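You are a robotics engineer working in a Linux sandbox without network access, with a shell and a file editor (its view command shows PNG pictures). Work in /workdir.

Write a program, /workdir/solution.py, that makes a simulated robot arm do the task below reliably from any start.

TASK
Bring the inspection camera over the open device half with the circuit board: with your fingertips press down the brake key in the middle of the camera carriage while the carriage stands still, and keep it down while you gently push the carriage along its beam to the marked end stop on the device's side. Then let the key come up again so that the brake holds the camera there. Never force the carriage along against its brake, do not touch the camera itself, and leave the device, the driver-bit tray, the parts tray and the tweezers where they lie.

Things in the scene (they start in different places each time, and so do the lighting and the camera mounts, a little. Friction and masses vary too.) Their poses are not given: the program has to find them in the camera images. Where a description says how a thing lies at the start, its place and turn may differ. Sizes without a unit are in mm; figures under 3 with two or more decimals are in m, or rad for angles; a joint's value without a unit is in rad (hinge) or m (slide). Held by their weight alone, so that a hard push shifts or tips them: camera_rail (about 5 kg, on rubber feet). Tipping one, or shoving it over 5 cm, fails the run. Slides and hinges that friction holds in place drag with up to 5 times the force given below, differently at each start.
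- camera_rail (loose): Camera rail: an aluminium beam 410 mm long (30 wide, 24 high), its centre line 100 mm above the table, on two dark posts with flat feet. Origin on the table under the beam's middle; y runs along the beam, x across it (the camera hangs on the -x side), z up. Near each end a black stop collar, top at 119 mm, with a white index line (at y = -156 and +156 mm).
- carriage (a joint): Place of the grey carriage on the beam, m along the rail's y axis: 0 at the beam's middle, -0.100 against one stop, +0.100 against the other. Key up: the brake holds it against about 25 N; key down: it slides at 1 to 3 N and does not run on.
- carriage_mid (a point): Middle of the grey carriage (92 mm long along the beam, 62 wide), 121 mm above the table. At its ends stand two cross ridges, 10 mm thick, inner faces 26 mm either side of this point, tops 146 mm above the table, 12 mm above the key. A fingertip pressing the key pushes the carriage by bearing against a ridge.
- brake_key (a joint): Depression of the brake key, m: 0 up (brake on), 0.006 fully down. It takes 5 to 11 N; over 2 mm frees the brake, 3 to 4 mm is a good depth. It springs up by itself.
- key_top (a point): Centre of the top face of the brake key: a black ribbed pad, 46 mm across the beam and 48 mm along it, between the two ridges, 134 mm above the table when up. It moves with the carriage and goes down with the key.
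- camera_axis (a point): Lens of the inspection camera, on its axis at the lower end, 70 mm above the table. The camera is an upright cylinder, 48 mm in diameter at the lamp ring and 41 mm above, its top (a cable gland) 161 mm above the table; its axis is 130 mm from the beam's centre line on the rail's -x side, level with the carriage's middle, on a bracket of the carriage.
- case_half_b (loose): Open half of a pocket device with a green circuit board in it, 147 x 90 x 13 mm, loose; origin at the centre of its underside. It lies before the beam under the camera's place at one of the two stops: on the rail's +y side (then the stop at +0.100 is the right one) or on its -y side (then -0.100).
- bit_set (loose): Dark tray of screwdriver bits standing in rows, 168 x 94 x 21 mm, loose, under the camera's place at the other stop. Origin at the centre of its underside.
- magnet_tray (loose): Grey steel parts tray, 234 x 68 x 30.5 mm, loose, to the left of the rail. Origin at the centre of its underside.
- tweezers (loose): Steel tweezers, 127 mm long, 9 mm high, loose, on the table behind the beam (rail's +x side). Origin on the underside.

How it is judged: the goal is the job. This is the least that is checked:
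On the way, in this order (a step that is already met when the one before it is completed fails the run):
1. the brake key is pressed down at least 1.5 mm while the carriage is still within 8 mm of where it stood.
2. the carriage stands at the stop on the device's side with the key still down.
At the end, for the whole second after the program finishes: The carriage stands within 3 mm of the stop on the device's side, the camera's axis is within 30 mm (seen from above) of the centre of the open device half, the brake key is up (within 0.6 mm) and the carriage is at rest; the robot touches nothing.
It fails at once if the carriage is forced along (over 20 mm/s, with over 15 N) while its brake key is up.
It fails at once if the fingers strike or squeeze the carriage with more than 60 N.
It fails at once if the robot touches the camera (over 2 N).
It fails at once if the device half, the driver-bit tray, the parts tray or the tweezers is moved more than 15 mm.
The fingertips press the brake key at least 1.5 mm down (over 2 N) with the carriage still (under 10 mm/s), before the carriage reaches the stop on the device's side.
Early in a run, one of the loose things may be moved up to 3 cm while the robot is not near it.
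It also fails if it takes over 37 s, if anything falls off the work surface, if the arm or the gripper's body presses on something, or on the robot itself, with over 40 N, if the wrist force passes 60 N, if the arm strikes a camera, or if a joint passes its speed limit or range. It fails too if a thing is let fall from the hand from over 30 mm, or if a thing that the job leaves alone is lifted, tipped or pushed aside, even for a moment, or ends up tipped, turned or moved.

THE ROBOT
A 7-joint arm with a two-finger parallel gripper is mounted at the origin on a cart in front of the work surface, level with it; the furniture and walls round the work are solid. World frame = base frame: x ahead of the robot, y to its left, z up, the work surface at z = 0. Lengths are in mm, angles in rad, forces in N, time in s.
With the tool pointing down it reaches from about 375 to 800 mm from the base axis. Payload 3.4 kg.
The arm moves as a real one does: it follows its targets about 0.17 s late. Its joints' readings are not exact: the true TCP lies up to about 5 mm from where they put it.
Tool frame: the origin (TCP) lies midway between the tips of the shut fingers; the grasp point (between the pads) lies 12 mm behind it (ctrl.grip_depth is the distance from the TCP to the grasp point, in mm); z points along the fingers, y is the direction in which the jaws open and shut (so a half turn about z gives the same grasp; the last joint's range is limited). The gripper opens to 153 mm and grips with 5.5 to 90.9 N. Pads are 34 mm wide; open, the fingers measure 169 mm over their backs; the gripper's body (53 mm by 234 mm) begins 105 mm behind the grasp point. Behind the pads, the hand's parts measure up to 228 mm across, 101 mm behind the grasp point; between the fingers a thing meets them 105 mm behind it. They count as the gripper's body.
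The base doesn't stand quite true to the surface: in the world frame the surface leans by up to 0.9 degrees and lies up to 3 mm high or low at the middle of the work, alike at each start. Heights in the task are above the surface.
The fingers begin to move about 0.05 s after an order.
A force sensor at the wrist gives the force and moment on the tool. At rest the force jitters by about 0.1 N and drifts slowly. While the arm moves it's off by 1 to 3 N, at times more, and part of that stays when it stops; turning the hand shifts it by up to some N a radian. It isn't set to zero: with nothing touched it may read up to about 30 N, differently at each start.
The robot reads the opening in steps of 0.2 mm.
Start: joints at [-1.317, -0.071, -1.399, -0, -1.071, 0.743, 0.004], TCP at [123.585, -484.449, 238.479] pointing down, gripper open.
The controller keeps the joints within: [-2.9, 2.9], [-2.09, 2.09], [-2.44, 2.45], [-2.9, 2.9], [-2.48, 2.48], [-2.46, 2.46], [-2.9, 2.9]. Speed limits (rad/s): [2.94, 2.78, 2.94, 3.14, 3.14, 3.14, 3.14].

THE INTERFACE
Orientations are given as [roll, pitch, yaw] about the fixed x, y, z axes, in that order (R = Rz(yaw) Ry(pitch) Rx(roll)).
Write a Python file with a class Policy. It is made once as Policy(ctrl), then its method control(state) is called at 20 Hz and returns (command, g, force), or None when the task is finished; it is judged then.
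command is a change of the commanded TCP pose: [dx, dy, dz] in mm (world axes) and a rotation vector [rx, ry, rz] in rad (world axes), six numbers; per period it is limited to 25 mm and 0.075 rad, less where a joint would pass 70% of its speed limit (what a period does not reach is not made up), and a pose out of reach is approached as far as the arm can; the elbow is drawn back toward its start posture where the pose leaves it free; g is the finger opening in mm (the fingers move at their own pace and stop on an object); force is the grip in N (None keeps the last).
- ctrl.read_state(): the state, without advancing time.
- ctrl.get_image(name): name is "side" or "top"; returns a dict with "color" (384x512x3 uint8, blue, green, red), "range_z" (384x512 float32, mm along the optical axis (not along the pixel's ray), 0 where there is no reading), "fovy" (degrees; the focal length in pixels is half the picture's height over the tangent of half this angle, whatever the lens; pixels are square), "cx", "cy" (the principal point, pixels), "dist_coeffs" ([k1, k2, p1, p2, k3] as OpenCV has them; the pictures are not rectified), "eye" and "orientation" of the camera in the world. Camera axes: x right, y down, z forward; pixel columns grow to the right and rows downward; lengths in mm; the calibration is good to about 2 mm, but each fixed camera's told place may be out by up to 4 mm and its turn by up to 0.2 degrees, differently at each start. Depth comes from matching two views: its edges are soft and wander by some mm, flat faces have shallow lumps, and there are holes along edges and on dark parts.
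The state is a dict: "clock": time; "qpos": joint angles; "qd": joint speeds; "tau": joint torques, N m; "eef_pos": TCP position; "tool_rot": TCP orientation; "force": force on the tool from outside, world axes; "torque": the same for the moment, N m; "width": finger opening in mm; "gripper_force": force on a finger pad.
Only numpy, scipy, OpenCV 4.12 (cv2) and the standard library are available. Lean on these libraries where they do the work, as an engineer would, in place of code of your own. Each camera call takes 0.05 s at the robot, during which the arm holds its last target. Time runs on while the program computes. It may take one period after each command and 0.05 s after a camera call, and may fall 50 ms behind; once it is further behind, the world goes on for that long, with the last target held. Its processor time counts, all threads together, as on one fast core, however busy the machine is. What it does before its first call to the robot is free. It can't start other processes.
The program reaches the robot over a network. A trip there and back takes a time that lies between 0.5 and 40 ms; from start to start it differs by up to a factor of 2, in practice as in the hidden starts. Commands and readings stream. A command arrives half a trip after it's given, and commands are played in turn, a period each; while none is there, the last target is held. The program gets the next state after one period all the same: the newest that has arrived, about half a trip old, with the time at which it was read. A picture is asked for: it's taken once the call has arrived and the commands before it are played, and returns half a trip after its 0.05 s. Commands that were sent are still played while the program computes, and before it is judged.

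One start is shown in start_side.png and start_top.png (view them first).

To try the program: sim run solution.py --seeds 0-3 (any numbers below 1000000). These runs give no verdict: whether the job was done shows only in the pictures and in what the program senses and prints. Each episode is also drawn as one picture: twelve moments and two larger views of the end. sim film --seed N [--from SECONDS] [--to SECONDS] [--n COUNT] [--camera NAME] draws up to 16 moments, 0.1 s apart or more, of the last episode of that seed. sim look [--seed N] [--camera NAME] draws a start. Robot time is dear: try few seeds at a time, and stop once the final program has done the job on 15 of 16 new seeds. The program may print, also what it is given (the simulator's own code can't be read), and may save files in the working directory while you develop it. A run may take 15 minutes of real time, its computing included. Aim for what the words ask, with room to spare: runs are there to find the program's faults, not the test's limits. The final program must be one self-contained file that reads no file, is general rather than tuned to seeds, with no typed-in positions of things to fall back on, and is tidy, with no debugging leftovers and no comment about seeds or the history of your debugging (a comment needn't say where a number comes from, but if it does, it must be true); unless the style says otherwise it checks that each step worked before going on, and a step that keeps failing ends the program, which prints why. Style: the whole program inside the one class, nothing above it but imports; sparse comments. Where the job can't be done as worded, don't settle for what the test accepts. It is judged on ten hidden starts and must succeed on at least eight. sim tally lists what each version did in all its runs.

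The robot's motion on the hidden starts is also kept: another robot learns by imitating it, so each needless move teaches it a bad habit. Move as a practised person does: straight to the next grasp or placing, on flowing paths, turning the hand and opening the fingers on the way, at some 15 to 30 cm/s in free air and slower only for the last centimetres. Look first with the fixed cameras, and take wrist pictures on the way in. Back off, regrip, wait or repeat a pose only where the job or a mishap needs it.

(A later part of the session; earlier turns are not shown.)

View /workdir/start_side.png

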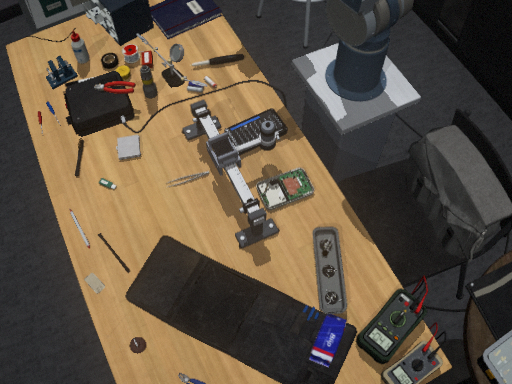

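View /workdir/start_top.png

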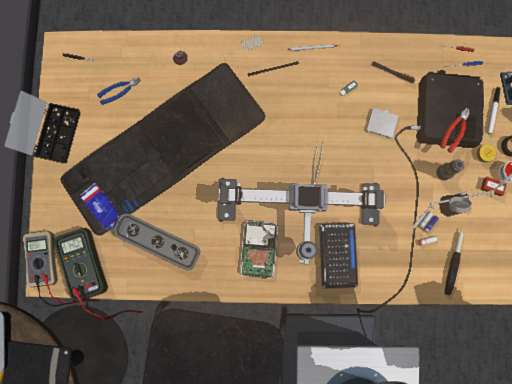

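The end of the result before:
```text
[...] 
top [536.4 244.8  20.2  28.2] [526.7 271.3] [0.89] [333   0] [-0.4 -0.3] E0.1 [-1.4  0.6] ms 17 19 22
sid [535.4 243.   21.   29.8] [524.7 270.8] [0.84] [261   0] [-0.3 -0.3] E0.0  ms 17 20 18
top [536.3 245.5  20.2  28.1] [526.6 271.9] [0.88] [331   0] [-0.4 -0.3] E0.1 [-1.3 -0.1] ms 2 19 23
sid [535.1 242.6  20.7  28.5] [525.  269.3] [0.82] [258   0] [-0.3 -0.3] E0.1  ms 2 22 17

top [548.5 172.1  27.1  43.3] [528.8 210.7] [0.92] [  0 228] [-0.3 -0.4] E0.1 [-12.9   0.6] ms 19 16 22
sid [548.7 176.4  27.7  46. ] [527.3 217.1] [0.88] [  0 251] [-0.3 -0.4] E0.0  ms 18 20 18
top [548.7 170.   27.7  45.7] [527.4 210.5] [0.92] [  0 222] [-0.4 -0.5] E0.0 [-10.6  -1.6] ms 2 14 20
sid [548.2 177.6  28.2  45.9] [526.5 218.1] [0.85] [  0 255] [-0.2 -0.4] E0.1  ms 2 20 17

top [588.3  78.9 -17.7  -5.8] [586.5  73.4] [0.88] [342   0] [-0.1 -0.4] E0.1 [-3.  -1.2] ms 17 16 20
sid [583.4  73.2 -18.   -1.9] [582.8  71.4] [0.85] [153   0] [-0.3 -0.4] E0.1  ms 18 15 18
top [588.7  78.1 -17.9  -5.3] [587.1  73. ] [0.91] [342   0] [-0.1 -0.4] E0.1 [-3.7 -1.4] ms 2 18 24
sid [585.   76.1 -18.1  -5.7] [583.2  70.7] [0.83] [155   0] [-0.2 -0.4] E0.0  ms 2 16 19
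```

```bash
cd /workdir; cp solution.py percep.py; cat percep.py > ex.py; cat >> ex.py <<'E'

    def control(self, state):
        import pickle
        self.state=state
        if not hasattr(self,'steps'):
            self.log=[];self.pics=[];self.tag=''
            self.pos=np.array(state['eef_pos']);self.rot=Rotation.from_euler('xyz',state['tool_rot'])
            self.steps=self.run()
        c=next(self.steps,None)
        self.log.append((self.tag,state,self.pos.copy()))
        if c is None:
            pickle.dump((self.log,self.pics,self.rail),open('/workdir/ex_%d.pkl'%self.rail[0],'wb'))
        return c
    def go(self,p,rot=None):
        d=np.r_[p-self.pos,(rot*self.rot.inv()).as_rotvec() if rot is not None else np.zeros(3)]
        self.pos=np.array(p);self.rot=rot if rot is not None else self.rot
        return d,0.0,40.0
    def run(self):
        V=[self.look(n) for n in('top','side')]
        F=[self.fit_rail(v,self.detect_rail(v)[0])[0] for v in V];rail=self.rail=np.mean(F,0)
        side=2*np.argmax(sum(self.green_counts(v,rail) for v in V))-1
        print(F,side)
        key=np.r_[self.key_place(rail),134.]
        key[2]+=V[0]['slope']@(key[:2]-V[0]['middle'])
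        p0=self.pos.copy();r0=self.rot;r1=Rotation.from_euler('xyz',[np.pi,0,np.pi+rail[2]])
        p1=key+[0,0,45];m=(p0+p1)/2;m[:2]*=520/np.hypot(*m[:2]);m[2]=280
        for t in np.linspace(0,1,75)[1:]:
            s=t*t*(3-2*t)
            yield self.go((1-s)**2*p0+2*s*(1-s)*m+s*s*p1,Rotation.from_rotvec((r1*r0.inv()).as_rotvec()*s)*r0)
        self.tag='hover'
        for n,f in zip(('side','top'),F[::-1]):
            v=self.look(n);print(self.fit_rail(v,f,True));self.pics.append(v)
        for i in range(10): yield self.go(self.pos-[0,0,3])
        self.tag='touch'
        for i in range(8): yield self.go(self.pos-[0,0,.5])
        f0=self.state['force'].copy()
        while self.state['force'][2]-f0[2]<16 and self.pos[2]>key[2]-18: yield self.go(self.pos-[0,0,.25])
        self.tag='up'
        for i in range(4): yield self.go(self.pos)
        for i in range(12): yield self.go(self.pos+[0,0,.25])
        for i in range(8): yield self.go(self.pos)
        self.tag='slide'
        u=np.r_[self.axes(rail)[:,1]*side,0];u[2]=V[0]['slope']@u[:2];a=self.pos.copy();L=100-side*rail[3]
        print('L',L,'u',u,'key',key)
        self.u=u
        while -(self.state['force']-f0)@u<20 and (self.pos-a)@u<L+30:
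            yield self.go(self.pos+u*(2 if (self.pos-a)@u<L-8 else .5))
        self.tag='back'
        for i in range(4): yield self.go(self.pos)
        for i in range(10): yield self.go(self.pos-u*.4)
        self.tag='lift'
        for i in range(10): yield self.go(self.pos+[0,0,1])
        for i in range(12): yield self.go(self.pos+[0,0,4])
        for n,f in zip(('side','top'),F[::-1]):
            v=self.look(n);print(self.fit_rail(v,np.r_[f[:3],100*side],True));self.pics.append(v)
E
sim run ex.py --seeds 0; cat > pl.py <<'E'
import pickle,sys,numpy as np,cv2
log,pics,rail=pickle.load(open(sys.argv[1],'rb'))
c,s=np.cos(rail[2]),np.sin(rail[2]);R=np.array([[c,-s,0],[s,c,0],[0,0,1]]);o=np.r_[rail[:2],0]
np.set_printoptions(precision=2,suppress=True,linewidth=200)
f0=log[0][1]['force']
for i,(t,st,p) in enumerate(log):
    if t or i%6==0: print(t,'%.2f'%st['clock'],(p-o)@R,(st['eef_pos']-o)@R,(st['force']-f0)@R,round(st['width'],1))
cv2.imwrite('pics/h.png',np.vstack([np.hstack([v['color'] for v in pics[i:i+2]]) for i in (0,2)]))
E
python3 pl.py ex_*.pkl; ls pics
```

```text
seed 0: ran (17.94 s)
  peaks (forces smoothed over 0.04 s; joint_speed as a share of its limit): {'wrist_N': 29.08, 'joint_speed': 0.21}
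  printed:
    [array([ 5.85780986e+02,  8.25249476e+01, -5.21428543e-02, -4.20424124e+01]), array([ 5.77985101e+02,  8.70876334e+01, -5.41306318e-02, -4.09491892e+01])] -1
    (array([ 5.78286588e+02,  8.70441839e+01, -4.16749903e-02, -3.91667617e+01]), np.float64(0.8048780487804879))
    (array([ 5.85377466e+02,  8.50101561e+01, -7.49751980e-02, -4.81431902e+01]), np.float64(0.8361204013377926))
    L 58.50419919094099 u [-0.05311174 -0.99858858  0.00725785] key [579.67912927  43.36905785 134.82475588]
    (array([ 5.78537846e+02,  8.77766142e+01, -5.36091757e-02, -1.00176906e+02]), np.float64(0.836627140974967))
    (array([ 5.85732717e+02,  8.27027429e+01, -4.02937573e-02, -9.83529620e+01]), np.float64(0.8717310087173101))
seed 0 drawn, picture: /workdir/pics/film_9_0.png
1 run
 0.00 [-427.08 -592.47  238.36] [-427.41 -592.72  238.31] [0. 0. 0.] 152.9
 0.42 [-412.16 -581.35  240.32] [-424.94 -591.23  238.99] [-1.04 -0.48 -0.02] 110.7
 0.72 [-378.7  -555.31  244.18] [-404.48 -575.6   241.45] [-1.2  -0.83 -0.12] 44.2
 1.02 [-332.2  -516.33  248.17] [-367.18 -546.29  245.55] [ 0.56  0.   -0.25] 0.5
 1.32 [-278.26 -466.35  250.45] [-318.55 -504.62  249.29] [-1.84 -0.33 -0.68] 0.5
 1.62 [-222.03 -407.56  249.52] [-263.74 -452.42  250.95] [-0.94  0.76  0.77] 0.5
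 1.92 [-167.83 -342.58  244.53] [-208.56 -391.36  249.21] [ 0.59 -0.23  0.66] 0.5
 2.22 [-118.97 -274.65  235.42] [-155.86 -325.43  242.97] [-1.79 -1.18  0.53] 0.5
 2.52 [ -77.62 -207.59  222.99] [-108.72 -257.52  233.01] [-1.51 -0.73 -0.39] 0.5
 2.82 [ -44.91 -145.82  208.85] [ -69.32 -191.4   220.08] [-0.37  0.17 -0.21] 0.5
 3.12 [-21.16 -94.2  195.25] [ -39.04 -131.61  205.87] [-0.13 -0.12 -0.47] 0.5
 3.42 [ -6.25 -57.86 184.77] [-17.41 -83.68 192.8 ] [-1.89 -0.5   0.6 ] 0.5
 3.72 [ -0.13 -41.85 179.93] [ -4.39 -52.89 183.34] [-1.11 -0.37 -0.19] 0.5
hover 3.82 [ -0.   -41.5  176.82] [ -2.11 -47.03 181.55] [-0.06 -0.09 -0.11] 0.5
hover 4.00 [ -0.   -41.5  173.82] [ -0.36 -42.53 180.26] [-1.39 -0.09 -0.15] 0.5
hover 4.05 [ -0.   -41.5  170.82] [ -0.21 -42.38 180.18] [-1.05 -0.45 -0.13] 0.5
hover 4.10 [ -0.   -41.5  167.82] [ -0.01 -42.31 179.85] [-1.21 -0.7   0.43] 0.5
hover 4.15 [ -0.   -41.5  164.82] [  0.58 -42.2  178.7 ] [-0.89 -0.67  0.57] 0.5
hover 4.20 [ -0.   -41.5  161.82] [  0.87 -42.12 176.55] [-0.37 -0.75  0.99] 0.5
hover 4.25 [ -0.   -41.5  158.82] [  0.65 -42.08 173.52] [-0.66 -0.94  0.78] 0.5
hover 4.30 [ -0.   -41.5  155.82] [  0.19 -42.06 170.05] [-0.7  -0.65  0.47] 0.5
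hover 4.35 [ -0.   -41.5  152.82] [ -0.28 -42.04 166.47] [-0.92 -0.94 -0.53] 0.5
hover 4.40 [ -0.   -41.5  149.82] [ -0.56 -42.   163.05] [-1.67 -0.18  0.03] 0.5
touch 4.45 [ -0.   -41.5  149.32] [ -0.62 -41.93 159.89] [-0.66  0.01 -0.52] 0.5
touch 4.50 [ -0.   -41.5  148.82] [ -0.53 -41.87 156.95] [-0.75 -0.37 -0.21] 0.5
touch 4.55 [ -0.   -41.5  148.32] [ -0.46 -41.8  154.19] [-0.33  0.23 -0.47] 0.5
touch 4.60 [ -0.   -41.5  147.82] [ -0.64 -41.8  151.84] [-0.61 -0.11 -0.37] 0.5
touch 4.65 [ -0.   -41.5  147.32] [ -0.8 -41.8 150.2] [-0.79 -0.35 -0.46] 0.5
touch 4.70 [ -0.   -41.5  146.82] [ -0.7  -41.78 149.21] [-1.23 -0.57 -0.11] 0.5
touch 4.75 [ -0.   -41.5  146.32] [ -0.36 -41.72 148.76] [-1.06 -0.8   0.35] 0.5
touch 4.80 [ -0.   -41.5  145.82] [ -0.01 -41.66 148.5 ] [-0.95 -0.44 -0.18] 0.5
touch 4.85 [ -0.   -41.5  145.57] [  0.27 -41.63 148.26] [-0.85 -0.74 -0.03] 0.5
touch 4.90 [ -0.   -41.5  145.32] [  0.43 -41.62 147.89] [-0.77 -0.45  0.13] 0.5
touch 4.95 [ -0.   -41.5  145.07] [  0.41 -41.58 147.37] [-0.79 -0.24  0.01] 0.5
touch 5.00 [ -0.   -41.5  144.82] [  0.31 -41.62 146.84] [-0.87 -0.51  0.1 ] 0.5
touch 5.05 [ -0.   -41.5  144.57] [  0.16 -41.64 146.29] [-1.14 -0.55  0.01] 0.5
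touch 5.10 [ -0.   -41.5  144.32] [  0.07 -41.64 145.84] [-1.2  -0.46 -0.35] 0.5
touch 5.15 [ -0.   -41.5  144.07] [  0.01 -41.65 145.48] [-1.39 -0.57 -0.3 ] 0.5
touch 5.20 [ -0.   -41.5  143.82] [  0.02 -41.66 145.19] [-1.13 -0.67 -0.2 ] 0.5
touch 5.25 [ -0.   -41.5  143.57] [  0.04 -41.65 144.94] [-1.11 -1.    0.14] 0.5
touch 5.30 [ -0.   -41.5  143.32] [  0.06 -41.66 144.71] [-0.81 -0.45 -0.09] 0.5
touch 5.35 [ -0.   -41.5  143.07] [  0.08 -41.63 144.49] [-0.85 -0.23  0.45] 0.5
touch 5.40 [ -0.   -41.5  142.82] [  0.08 -41.65 144.22] [-1.18 -0.21 -0.21] 0.5
touch 5.45 [ -0.   -41.5  142.57] [  0.06 -41.64 143.93] [-1.05 -0.48  0.21] 0.5
touch 5.50 [ -0.   -41.5  142.32] [  0.06 -41.65 143.68] [-1.22 -0.64 -0.1 ] 0.5
touch 5.55 [ -0.   -41.5  142.07] [  0.02 -41.65 143.39] [-0.9  -0.54  0.46] 0.5
touch 5.60 [ -0.   -41.5  141.82] [  0.02 -41.65 143.15] [-1.11 -0.71  0.03] 0.5
touch 5.65 [ -0.   -41.5  141.57] [ -0.01 -41.66 142.87] [-1.2  -0.38  0.26] 0.5
touch 5.70 [ -0.   -41.5  141.32] [  0.   -41.63 142.62] [-1.13 -0.43  0.13] 0.5
touch 5.75 [ -0.   -41.5  141.07] [  0.01 -41.66 142.38] [-0.83 -0.64  0.02] 0.5
touch 5.80 [ -0.   -41.5  140.82] [  0.01 -41.65 142.12] [-0.87 -0.44  0.01] 0.5
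touch 5.85 [ -0.   -41.5  140.57] [  0.01 -41.66 141.89] [-0.87 -0.53 -0.01] 0.5
touch 5.90 [ -0.   -41.5  140.32] [  0.01 -41.65 141.63] [-0.88 -0.62  0.25] 0.5
touch 5.95 [ -0.   -41.5  140.07] [  0.   -41.63 141.38] [-0.61 -0.51  0.1 ] 0.5
touch 6.00 [ -0.   -41.5  139.82] [ -0.   -41.63 141.13] [-0.52 -0.31  0.3 ] 0.5
touch 6.05 [ -0.   -41.5  139.57] [  0.01 -41.67 140.88] [-0.94 -0.52  0.15] 0.5
touch 6.10 [ -0.   -41.5  139.32] [  0.01 -41.66 140.62] [-0.83 -0.11  0.18] 0.5
touch 6.15 [ -0.   -41.5  139.07] [  0.01 -41.64 140.39] [-0.8  -0.43 -0.03] 0.5
touch 6.20 [ -0.   -41.5  138.82] [  0.01 -41.66 140.12] [-0.87 -0.35  0.13] 0.5
touch 6.25 [ -0.   -41.5  138.57] [ -0.01 -41.65 139.86] [-1.04 -0.45  0.08] 0.5
touch 6.30 [ -0.   -41.5  138.32] [  0.01 -41.65 139.64] [-1.06 -0.61  0.01] 0.5
touch 6.35 [ -0.   -41.5  138.07] [  0.   -41.61 139.37] [-0.9  -0.32  0.26] 0.5
touch 6.40 [ -0.   -41.5  137.82] [ -0.01 -41.59 139.13] [-0.93 -0.48 -0.11] 0.5
touch 6.45 [ -0.   -41.5  137.57] [ -0.03 -41.6  138.86] [-0.93 -0.3  -0.02] 0.5
touch 6.50 [ -0.   -41.5  137.32] [ -0.02 -41.6  138.62] [-0.96 -0.28  0.01] 0.5
touch 6.55 [ -0.   -41.5  137.07] [  0.01 -41.59 138.37] [-1.02 -0.61  0.02] 0.5
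touch 6.60 [ -0.   -41.5  136.82] [  0.   -41.58 138.13] [-0.92 -0.54  0.08] 0.5
touch 6.65 [ -0.   -41.5  136.57] [ -0.01 -41.6  137.85] [-0.83 -0.45 -0.08] 0.5
touch 6.70 [ -0.   -41.5  136.32] [  0.01 -41.59 137.62] [-0.67 -0.32  0.21] 0.5
touch 6.75 [ -0.   -41.5  136.07] [ -0.   -41.58 137.38] [-0.75 -0.25  0.3 ] 0.5
touch 6.80 [ -0.   -41.5  135.82] [  0.01 -41.57 137.12] [-1.   -0.34  0.19] 0.5
touch 6.85 [ -0.   -41.5  135.57] [ -0.01 -41.58 136.87] [-0.64 -0.39  0.27] 0.5
touch 6.90 [ -0.   -41.5  135.32] [ -0.01 -41.57 136.63] [-1.21 -0.49  0.45] 0.5
touch 6.95 [ -0.   -41.5  135.07] [ -0.01 -41.58 136.37] [-1.08 -0.22  0.28] 0.5
touch 7.00 [ -0.   -41.5  134.82] [ -0.   -41.58 136.13] [-1.03 -0.05  0.14] 0.5
touch 7.05 [ -0.   -41.5  134.57] [  0.01 -41.58 135.87] [-0.9  -0.56  0.22] 0.5
touch 7.10 [ -0.   -41.5  134.32] [ -0.03 -41.6  135.6 ] [-0.97 -0.11  0.18] 0.5
touch 7.15 [ -0.   -41.5  134.07] [  0.   -41.59 135.39] [-1.03 -0.22  0.12] 0.5
touch 7.20 [ -0.   -41.5  133.82] [ -0.02 -41.58 135.11] [-1.03 -0.21  0.  ] 0.5
touch 7.25 [ -0.   -41.5  133.57] [ -0.01 -41.55 134.88] [-1.08 -0.25 -0.22] 0.5
touch 7.30 [ -0.   -41.5  133.32] [ -0.03 -41.57 134.61] [-0.9  -0.27 -0.01] 0.5
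touch 7.35 [ -0.   -41.5  133.07] [ -0.   -41.55 134.37] [-0.69 -0.13  0.45] 0.5
touch 7.40 [ -0.   -41.5  132.82] [ -0.02 -41.55 134.13] [-1.   -0.43  0.94] 0.5
touch 7.45 [ -0.   -41.5  132.57] [ -0.01 -41.54 133.92] [-1.01 -0.42  1.31] 0.5
touch 7.50 [ -0.   -41.5  132.32] [ -0.01 -41.55 133.73] [-1.14 -0.69  1.79] 0.5
touch 7.55 [ -0.   -41.5  132.07] [ -0.   -41.55 133.54] [-1.24 -0.51  2.36] 0.5
touch 7.60 [ -0.   -41.5  131.82] [ -0.02 -41.52 133.32] [-1.45 -0.64  2.7 ] 0.5
touch 7.65 [ -0.   -41.5  131.57] [ -0.   -41.57 133.11] [-1.6  -0.82  3.33] 0.5
touch 7.70 [ -0.   -41.5  131.32] [  0.01 -41.56 132.89] [-1.7  -0.71  3.85] 0.5
touch 7.75 [ -0.   -41.5  131.07] [ -0.01 -41.54 132.66] [-1.96 -0.7   4.37] 0.5
touch 7.80 [ -0.   -41.5  130.82] [ -0.03 -41.54 132.42] [-1.7  -0.58  5.07] 0.5
touch 7.85 [ -0.   -41.5  130.57] [ -0.01 -41.54 132.2 ] [-1.96 -0.94  5.65] 0.5
touch 7.90 [ -0.   -41.5  130.32] [ -0.   -41.54 131.97] [-2.17 -0.74  6.29] 0.5
touch 7.95 [ -0.   -41.5  130.07] [  0.   -41.55 131.76] [-2.14 -0.91  6.81] 0.5
touch 8.00 [ -0.   -41.5  129.82] [  0.   -41.55 131.59] [-2.41 -1.04  7.31] 0.5
touch 8.05 [ -0.   -41.5  129.57] [ -0.01 -41.54 131.4 ] [-2.4  -0.89  7.57] 0.5
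touch 8.10 [ -0.   -41.5  129.32] [  0.   -41.54 131.22] [-2.37 -0.91  8.47] 0.5
touch 8.15 [ -0.   -41.5  129.07] [  0.01 -41.56 131.04] [-2.79 -1.16  8.85] 0.5
touch 8.20 [ -0.   -41.5  128.82] [  0.   -41.56 130.84] [-2.8  -1.3   9.27] 0.5
touch 8.25 [ -0.   -41.5  128.57] [ -0.01 -41.56 130.65] [-2.87 -1.56 10.01] 0.5
touch 8.30 [ -0.   -41.5  128.32] [ -0.   -41.54 130.47] [-2.83 -1.45 10.23] 0.5
touch 8.35 [ -0.   -41.5  128.07] [  0.01 -41.55 130.28] [-3.38 -1.75 10.99] 0.5
touch 8.40 [ -0.   -41.5  127.82] [  0.02 -41.55 130.08] [-3.23 -1.76 10.76] 0.5
touch 8.45 [ -0.   -41.5  127.57] [  0.01 -41.55 129.83] [-3.37 -1.52 10.97] 0.5
touch 8.50 [ -0.   -41.5  127.32] [ -0.01 -41.56 129.6 ] [-3.08 -1.53 10.68] 0.5
touch 8.55 [ -0.   -41.5  127.07] [ -0.02 -41.56 129.33] [-3.32 -1.74 10.59] 0.5
touch 8.60 [ -0.   -41.5  126.82] [ -0.01 -41.57 129.07] [-3.2  -1.83 10.71] 0.5
touch 8.65 [ -0.   -41.5  126.57] [  0.   -41.56 128.82] [-3.18 -2.23 10.49] 0.5
touch 8.70 [ -0.   -41.5  126.32] [ -0.03 -41.56 128.57] [-3.18 -1.95 10.74] 0.5
touch 8.75 [ -0.   -41.5  126.07] [ -0.02 -41.56 128.33] [-3.17 -1.85 10.68] 0.5
touch 8.80 [ -0.   -41.5  125.82] [ -0.01 -41.56 128.09] [-3.12 -1.94 10.75] 0.5
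touch 8.85 [ -0.   -41.5  125.57] [ -0.04 -41.57 127.88] [-3.77 -1.97 15.16] 0.5
up 8.90 [ -0.   -41.5  125.57] [  0.   -41.57 127.86] [-4.54 -2.13 16.92] 0.5
up 8.95 [ -0.   -41.5  125.57] [ -0.01 -41.56 127.85] [-4.86 -2.08 17.39] 0.5
up 9.00 [ -0.   -41.5  125.57] [  0.02 -41.56 127.84] [-5.06 -2.25 19.26] 0.5
up 9.05 [ -0.   -41.5  125.57] [  0.01 -41.56 127.78] [-5.32 -2.41 20.52] 0.5
up 9.10 [ -0.   -41.5  125.82] [  0.01 -41.55 127.78] [-5.5  -2.1  20.85] 0.5
up 9.15 [ -0.   -41.5  126.07] [  0.02 -41.57 127.79] [-5.54 -2.38 20.85] 0.5
up 9.20 [ -0.   -41.5  126.32] [  0.01 -41.57 127.79] [-5.58 -2.3  20.8 ] 0.5
up 9.25 [ -0.   -41.5  126.57] [  0.04 -41.57 127.81] [-5.63 -2.26 20.98] 0.5
up 9.30 [ -0.   -41.5  126.82] [  0.03 -41.57 127.81] [-5.52 -2.36 20.9 ] 0.5
up 9.35 [ -0.   -41.5  127.07] [  0.02 -41.56 127.8 ] [-5.46 -2.39 20.82] 0.5
up 9.40 [ -0.   -41.5  127.32] [  0.04 -41.56 127.8 ] [-5.37 -2.38 20.81] 0.5
up 9.45 [ -0.   -41.5  127.57] [  0.05 -41.58 127.82] [-5.68 -2.33 19.98] 0.5
up 9.50 [ -0.   -41.5  127.82] [  0.06 -41.55 127.84] [-6.18 -2.44 17.93] 0.5
up 9.55 [ -0.   -41.5  128.07] [  0.08 -41.56 127.91] [-5.64 -2.34 16.11] 0.5
up 9.60 [ -0.   -41.5  128.32] [  0.07 -41.55 127.92] [-5.23 -2.37 14.37] 0.5
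up 9.65 [ -0.   -41.5  128.57] [  0.04 -41.55 127.94] [-4.91 -2.47 12.42] 0.5
up 9.70 [ -0.   -41.5  128.57] [  0.05 -41.55 127.99] [-4.53 -2.26 10.77] 0.5
up 9.75 [ -0.   -41.5  128.57] [  0.04 -41.55 128.06] [-4.45 -2.37 10.66] 0.5
up 9.80 [ -0.   -41.5  128.57] [  0.03 -41.56 128.18] [-4.28 -1.98 10.59] 0.5
up 9.85 [ -0.   -41.5  128.57] [  0.02 -41.54 128.32] [-4.19 -2.07 10.94] 0.5
up 9.90 [ -0.   -41.5  128.57] [  0.03 -41.55 128.43] [-4.51 -1.95 10.64] 0.5
up 9.95 [ -0.   -41.5  128.57] [  0.02 -41.55 128.5 ] [-4.35 -2.06 10.87] 0.5
up 10.00 [ -0.   -41.5  128.57] [  0.03 -41.56 128.52] [-4.23 -2.18 10.75] 0.5
up 10.05 [ -0.   -41.5  128.57] [  0.05 -41.56 128.55] [-4.36 -2.24 10.64] 0.5
slide 10.10 [  0.   -43.5  128.59] [  0.03 -41.55 128.55] [-4.37 -2.27 10.83] 0.5
slide 10.15 [  0.  -45.5 128.6] [  0.04 -41.54 128.52] [-4.26 -2.17 10.68] 0.5
slide 10.20 [  0.   -47.5  128.62] [  0.03 -41.55 128.53] [-4.23 -2.07 10.75] 0.5
slide 10.25 [  0.   -49.5  128.63] [  0.04 -41.66 128.53] [-4.72  1.6  10.88] 0.5
slide 10.30 [  0.   -51.5  128.65] [  0.03 -42.   128.58] [-4.4   2.51 10.79] 0.5
slide 10.35 [  0.   -53.5  128.66] [  0.05 -42.97 128.71] [-4.64  2.33 10.35] 0.5
slide 10.40 [  0.   -55.5  128.68] [  0.06 -44.61 128.85] [-4.95  2.71 10.72] 0.5
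slide 10.45 [  0.   -57.5  128.69] [  0.04 -46.54 128.92] [-4.52  2.8  10.2 ] 0.5
slide 10.50 [  0.   -59.5  128.71] [  0.01 -48.5  128.98] [-3.96  2.28 11.02] 0.5
slide 10.55 [  0.   -61.5  128.72] [  0.03 -50.54 128.99] [-3.85  2.3  10.76] 0.5
slide 10.60 [  0.   -63.5  128.73] [  0.03 -52.57 129.  ] [-3.68  2.15 10.77] 0.5
slide 10.65 [  0.   -65.5  128.75] [  0.01 -54.59 128.99] [-3.73  1.98 10.98] 0.5
slide 10.70 [  0.   -67.5  128.76] [  0.02 -56.61 129.03] [-3.44  2.07 11.05] 0.5
slide 10.75 [  0.   -69.5  128.78] [  0.   -58.6  129.03] [-4.39  1.89 10.95] 0.5
slide 10.80 [  0.   -71.5  128.79] [  0.01 -60.61 129.04] [-4.7   1.68 10.63] 0.5
slide 10.85 [  0.   -73.5  128.81] [ -0.01 -62.6  129.05] [-4.45  1.92 10.17] 0.5
slide 10.90 [  0.   -75.5  128.82] [  0.01 -64.61 129.07] [-3.75  2.15 10.52] 0.5
slide 10.95 [  0.   -77.5  128.84] [ -0.   -66.64 129.07] [-3.75  2.06 10.38] 0.5
slide 11.00 [  0.   -79.5  128.85] [  0.01 -68.62 129.08] [-3.85  2.25 10.12] 0.5
slide 11.05 [  0.   -81.5  128.87] [  0.   -70.62 129.11] [-3.51  2.51 10.54] 0.5
slide 11.10 [  0.   -83.5  128.88] [ -0.   -72.64 129.12] [-4.16  1.67 10.28] 0.5
slide 11.15 [  0.   -85.5  128.89] [  0.   -74.64 129.11] [-4.64  2.34 10.09] 0.5
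slide 11.20 [  0.   -87.5  128.91] [ -0.   -76.63 129.15] [-4.71  2.74 10.12] 0.5
slide 11.25 [  0.   -89.5  128.92] [ -0.01 -78.63 129.15] [-4.23  2.46 10.57] 0.5
slide 11.30 [  0.   -91.5  128.94] [ -0.01 -80.63 129.17] [-4.6   1.86 10.74] 0.5
slide 11.35 [  0.   -93.5  128.95] [ -0.01 -82.64 129.17] [-4.59  2.19 10.58] 0.5
slide 11.40 [  0.   -94.   128.96] [ -0.02 -84.64 129.18] [-4.27  2.04 10.39] 0.5
slide 11.45 [  0.   -94.5  128.96] [ -0.02 -86.65 129.2 ] [-4.31  2.07  9.88] 0.5
slide 11.50 [  0.   -95.   128.96] [ -0.01 -88.59 129.21] [-4.3   1.98  9.49] 0.5
slide 11.55 [  0.   -95.5  128.97] [ -0.   -90.24 129.22] [-4.15  2.05 10.52] 0.5
slide 11.60 [  0.   -96.   128.97] [ -0.04 -91.46 129.22] [-4.42  1.97 10.48] 0.5
slide 11.65 [  0.   -96.5  128.97] [ -0.01 -92.35 129.26] [-4.13  2.18 10.93] 0.5
slide 11.70 [  0.   -97.   128.98] [ -0.01 -93.   129.24] [-4.33  1.9  10.49] 0.5
slide 11.75 [  0.   -97.5  128.98] [ -0.02 -93.54 129.23] [-4.    1.76 10.64] 0.5
slide 11.80 [  0.   -98.   128.98] [ -0.02 -94.06 129.25] [-4.07  2.28 10.69] 0.5
slide 11.85 [  0.   -98.5  128.99] [ -0.02 -94.53 129.25] [-4.33  2.   10.71] 0.5
slide 11.90 [  0.   -99.   128.99] [ -0.01 -95.03 129.25] [-3.88  2.1  10.39] 0.5
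slide 11.95 [  0.  -99.5 129. ] [ -0.01 -95.52 129.28] [-3.67  2.09 10.2 ] 0.5
slide 12.00 [   0. -100.  129.] [ -0.01 -96.01 129.26] [-4.    2.09 10.34] 0.5
slide 12.05 [   0.  -100.5  129. ] [ -0.04 -96.51 129.26] [-4.28  2.27 10.17] 0.5
slide 12.10 [   0.   -101.    129.01] [ -0.02 -97.02 129.27] [-4.17  2.11 10.2 ] 0.5
slide 12.15 [   0.   -101.5   129.01] [ -0.01 -97.51 129.27] [-3.87  2.18 10.43] 0.5
slide 12.20 [   0.   -102.    129.01] [ -0.01 -98.02 129.27] [-4.01  2.08 10.7 ] 0.5
slide 12.25 [   0.   -102.5   129.02] [ -0.03 -98.53 129.27] [-4.09  2.56 10.54] 0.5
slide 12.30 [   0.   -103.    129.02] [ -0.02 -99.02 129.29] [-4.45  2.46 10.26] 0.5
slide 12.35 [   0.   -103.5   129.02] [ -0.02 -99.5  129.29] [-4.07  4.02 10.4 ] 0.5
slide 12.40 [   0.   -104.    129.03] [ -0.   -99.59 129.29] [-4.57  6.41 10.55] 0.5
slide 12.45 [   0.   -104.5   129.03] [ -0.01 -99.62 129.27] [-4.61  7.5  10.71] 0.5
slide 12.50 [   0.   -105.    129.04] [  0.   -99.7  129.29] [-4.26  9.15 10.61] 0.5
slide 12.55 [   0.   -105.5   129.04] [  0.01 -99.83 129.27] [-4.18  9.59 10.78] 0.5
slide 12.60 [   0.   -106.    129.04] [   0.13 -100.21  129.29] [-3.41  9.3  10.68] 0.5
slide 12.65 [   0.   -106.5   129.05] [   0.26 -100.69  129.34] [-3.27  9.14 10.65] 0.5
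slide 12.70 [   0.   -107.    129.05] [   0.34 -101.18  129.34] [-2.99  8.86 10.48] 0.5
slide 12.75 [   0.   -107.5   129.05] [   0.44 -101.69  129.37] [-3.09  8.92 10.71] 0.5
slide 12.80 [   0.   -108.    129.06] [   0.53 -102.18  129.39] [-2.6   9.36 10.55] 0.5
slide 12.85 [   0.   -108.5   129.06] [   0.6  -102.68  129.41] [-2.47  9.16 10.52] 0.5
slide 12.90 [   0.   -109.    129.06] [   0.66 -103.16  129.42] [-2.07  9.35 10.4 ] 0.5
slide 12.95 [   0.   -109.5   129.07] [   0.73 -103.68  129.44] [-2.04  8.98 10.55] 0.5
slide 13.00 [   0.   -110.    129.07] [   0.8  -104.16  129.48] [-1.62  8.85 10.46] 0.5
slide 13.05 [   0.   -110.5   129.08] [   0.83 -104.66  129.47] [-1.57  9.   10.48] 0.5
slide 13.10 [   0.   -111.    129.08] [   0.88 -105.18  129.49] [-1.38  9.45 10.23] 0.5
slide 13.15 [   0.   -111.5   129.08] [   0.94 -105.66  129.53] [-1.09  9.04 10.44] 0.5
slide 13.20 [   0.   -112.    129.09] [   0.96 -106.17  129.53] [-1.33  9.31 10.7 ] 0.5
slide 13.25 [   0.   -112.5   129.09] [   0.99 -106.66  129.54] [-1.25  9.23 10.48] 0.5
slide 13.30 [   0.   -113.    129.09] [   1.01 -107.18  129.55] [-1.04  8.97  9.95] 0.5
slide 13.35 [   0.  -113.5  129.1] [   1.05 -107.65  129.56] [-1.03  9.14 10.59] 0.5
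slide 13.40 [   0.  -114.   129.1] [   1.06 -108.17  129.57] [-1.16  9.18 10.41] 0.5
slide 13.45 [   0.  -114.5  129.1] [   1.09 -108.66  129.57] [-1.39  9.54 10.76] 0.5
slide 13.50 [   0.   -115.    129.11] [   1.11 -109.18  129.58] [-1.24  9.31 10.29] 0.5
slide 13.55 [   0.   -115.5   129.11] [   1.11 -109.66  129.58] [-1.17  9.47 10.45] 0.5
slide 13.60 [   0.   -116.    129.12] [   1.13 -110.17  129.58] [-1.13  9.23 10.23] 0.5
slide 13.65 [   0.   -116.5   129.12] [   1.15 -110.68  129.6 ] [-1.08  9.32 10.26] 0.5
slide 13.70 [   0.   -117.    129.12] [   1.16 -111.15  129.59] [-0.77  9.17 10.33] 0.5
slide 13.75 [   0.   -117.5   129.13] [   1.18 -111.68  129.6 ] [-1.    9.3  10.53] 0.5
slide 13.80 [   0.   -118.    129.13] [   1.19 -112.16  129.61] [-0.98  8.87 10.56] 0.5
slide 13.85 [   0.   -118.5   129.13] [   1.18 -112.67  129.61] [-0.82  9.27 10.48] 0.5
slide 13.90 [   0.   -119.    129.14] [   1.19 -113.15  129.6 ] [-0.91  9.13 10.66] 0.5
slide 13.95 [   0.   -119.5   129.14] [   1.2  -113.68  129.62] [-1.17  9.3  10.53] 0.5
slide 14.00 [   0.   -120.    129.14] [   1.22 -114.16  129.61] [-0.73  9.53 10.75] 0.5
slide 14.05 [   0.   -120.5   129.15] [   1.22 -114.68  129.62] [-0.94  9.57 10.47] 0.5
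slide 14.10 [   0.   -121.    129.15] [   1.22 -115.17  129.61] [-0.85  9.51 10.98] 0.5
slide 14.15 [   0.   -121.5   129.16] [   1.22 -115.68  129.61] [-0.75  9.8  10.39] 0.5
slide 14.20 [   0.   -122.    129.16] [   1.21 -116.19  129.62] [-0.47  9.41 10.44] 0.5
slide 14.25 [   0.   -122.5   129.16] [   1.22 -116.67  129.62] [-0.56  9.27 10.53] 0.5
slide 14.30 [   0.   -123.    129.17] [   1.22 -117.18  129.62] [-0.44  9.52 10.51] 0.5
slide 14.35 [   0.   -123.5   129.17] [   1.21 -117.69  129.61] [-0.46  9.09 10.47] 0.5
slide 14.40 [   0.   -124.    129.17] [   1.22 -118.18  129.6 ] [-0.25  9.96 10.14] 0.5
slide 14.45 [   0.   -124.5   129.18] [   1.2  -118.22  129.6 ] [-0.66 11.92 10.69] 0.5
slide 14.50 [   0.   -125.    129.18] [   1.2  -118.25  129.6 ] [-0.61 14.65 11.13] 0.5
slide 14.55 [   0.   -125.5   129.18] [   1.22 -118.25  129.6 ] [-0.76 15.93 11.5 ] 0.5
slide 14.60 [   0.   -126.    129.19] [   1.22 -118.27  129.6 ] [-0.77 17.8  11.96] 0.5
slide 14.65 [   0.   -126.5   129.19] [   1.22 -118.3   129.59] [-0.99 19.13 12.18] 0.5
back 14.70 [   0.   -126.5   129.19] [   1.2  -118.32  129.6 ] [-0.92 20.76 12.71] 0.5
back 14.75 [   0.   -126.5   129.19] [   1.22 -118.33  129.59] [-1.26 22.44 13.  ] 0.5
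back 14.80 [   0.   -126.5   129.19] [   1.22 -118.35  129.59] [-1.3  23.78 13.37] 0.5
back 14.85 [   0.   -126.5   129.19] [   1.22 -118.34  129.58] [-1.33 24.53 13.76] 0.5
back 14.90 [   0.   -126.1   129.19] [   1.22 -118.35  129.58] [-1.52 24.99 13.84] 0.5
back 14.95 [   0.   -125.7   129.19] [   1.22 -118.33  129.6 ] [-1.45 25.24 13.76] 0.5
back 15.00 [   0.   -125.3   129.18] [   1.21 -118.33  129.57] [-1.43 25.11 13.83] 0.5
back 15.05 [   0.   -124.9   129.18] [   1.2  -118.34  129.58] [-1.28 25.1  14.02] 0.5
back 15.10 [   0.   -124.5   129.18] [   1.21 -118.35  129.59] [-1.18 25.36 13.34] 0.5
back 15.15 [   0.   -124.1   129.17] [   1.22 -118.33  129.59] [-1.64 24.   12.82] 0.5
back 15.20 [   0.   -123.7   129.17] [   1.23 -118.29  129.61] [-1.4  20.21 12.87] 0.5
back 15.25 [   0.   -123.3   129.17] [   1.22 -118.29  129.6 ] [-1.17 20.   12.89] 0.5
back 15.30 [   0.   -122.9   129.17] [   1.22 -118.26  129.6 ] [-1.04 18.54 12.39] 0.5
back 15.35 [   0.   -122.5   129.16] [   1.24 -118.24  129.62] [-0.99 17.05 12.25] 0.5
lift 15.40 [   0.   -122.5   130.16] [   1.2  -118.24  129.6 ] [-0.96 15.9  11.89] 0.5
lift 15.45 [   0.   -122.5   131.16] [   1.2  -118.23  129.6 ] [-0.7  14.74 11.57] 0.5
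lift 15.50 [   0.   -122.5   132.16] [   1.22 -118.2   129.61] [-0.64 13.33 11.09] 0.5
lift 15.55 [   0.   -122.5   133.16] [   1.21 -118.22  129.65] [-1.02 12.53  8.79] 0.5
lift 15.60 [   0.   -122.5   134.16] [   1.22 -118.19  129.77] [-0.65 11.92  5.54] 0.5
lift 15.65 [   0.   -122.5   135.16] [   1.19 -118.21  130.11] [ 0.1  11.75  5.81] 0.5
lift 15.70 [   0.   -122.5   136.16] [   1.21 -118.22  130.81] [-0.27 11.69  6.59] 0.5
lift 15.75 [   0.   -122.5   137.16] [   1.23 -118.3   131.76] [ 0.24 11.13  4.36] 0.5
lift 15.80 [   0.   -122.5   138.16] [   1.21 -118.38  132.68] [ 0.11 11.6   0.7 ] 0.5
lift 15.85 [   0.   -122.5   139.16] [   1.18 -118.41  133.44] [ 0.64 11.07 -2.35] 0.5
lift 15.90 [   0.   -122.5   143.16] [   1.1  -118.48  134.05] [ 1.38 10.8  -5.01] 0.5
lift 15.95 [   0.   -122.5   147.16] [   0.99 -118.51  134.64] [ 1.8  10.85 -7.37] 0.5
lift 16.00 [   0.   -122.5   151.16] [   0.75 -118.55  135.34] [ 2.24 10.25 -9.19] 0.5
lift 16.05 [   0.   -122.5   155.16] [   0.15 -118.6   136.58] [ 1.73  9.13 -9.31] 0.5
lift 16.10 [   0.   -122.5   159.16] [  -0.59 -118.74  138.78] [ 1.02  8.84 -8.79] 0.5
lift 16.15 [   0.   -122.5   163.16] [  -1.08 -118.89  141.89] [-0.09  7.88 -8.45] 0.5
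lift 16.20 [   0.   -122.5   167.16] [  -1.13 -119.1   145.7 ] [-1.03  6.17 -7.16] 0.5
lift 16.25 [   0.   -122.5   171.16] [  -0.71 -119.99  150.02] [-0.49 -0.45 -0.49] 0.5
lift 16.30 [   0.   -122.5   175.16] [  -0.12 -121.19  154.79] [-0.54 -1.37 -0.57] 0.5
lift 16.35 [   0.   -122.5   179.16] [   0.24 -121.72  159.66] [-0.7  -1.13 -0.07] 0.5
lift 16.40 [   0.   -122.5   183.16] [   0.49 -121.9   164.42] [-1.78 -1.15  0.29] 0.5
lift 16.45 [   0.   -122.5   187.16] [   0.6  -122.06  168.92] [-1.64 -0.95  0.02] 0.5
lift 16.50 [   0.   -122.5   187.16] [   0.6  -122.18  173.17] [-0.75 -0.28  0.04] 0.5
all.png
film_9_0.png
h.png
m.png
z0.png
z1.png
```

View /workdir/pics/film_9_0.png

View /workdir/pics/h.png

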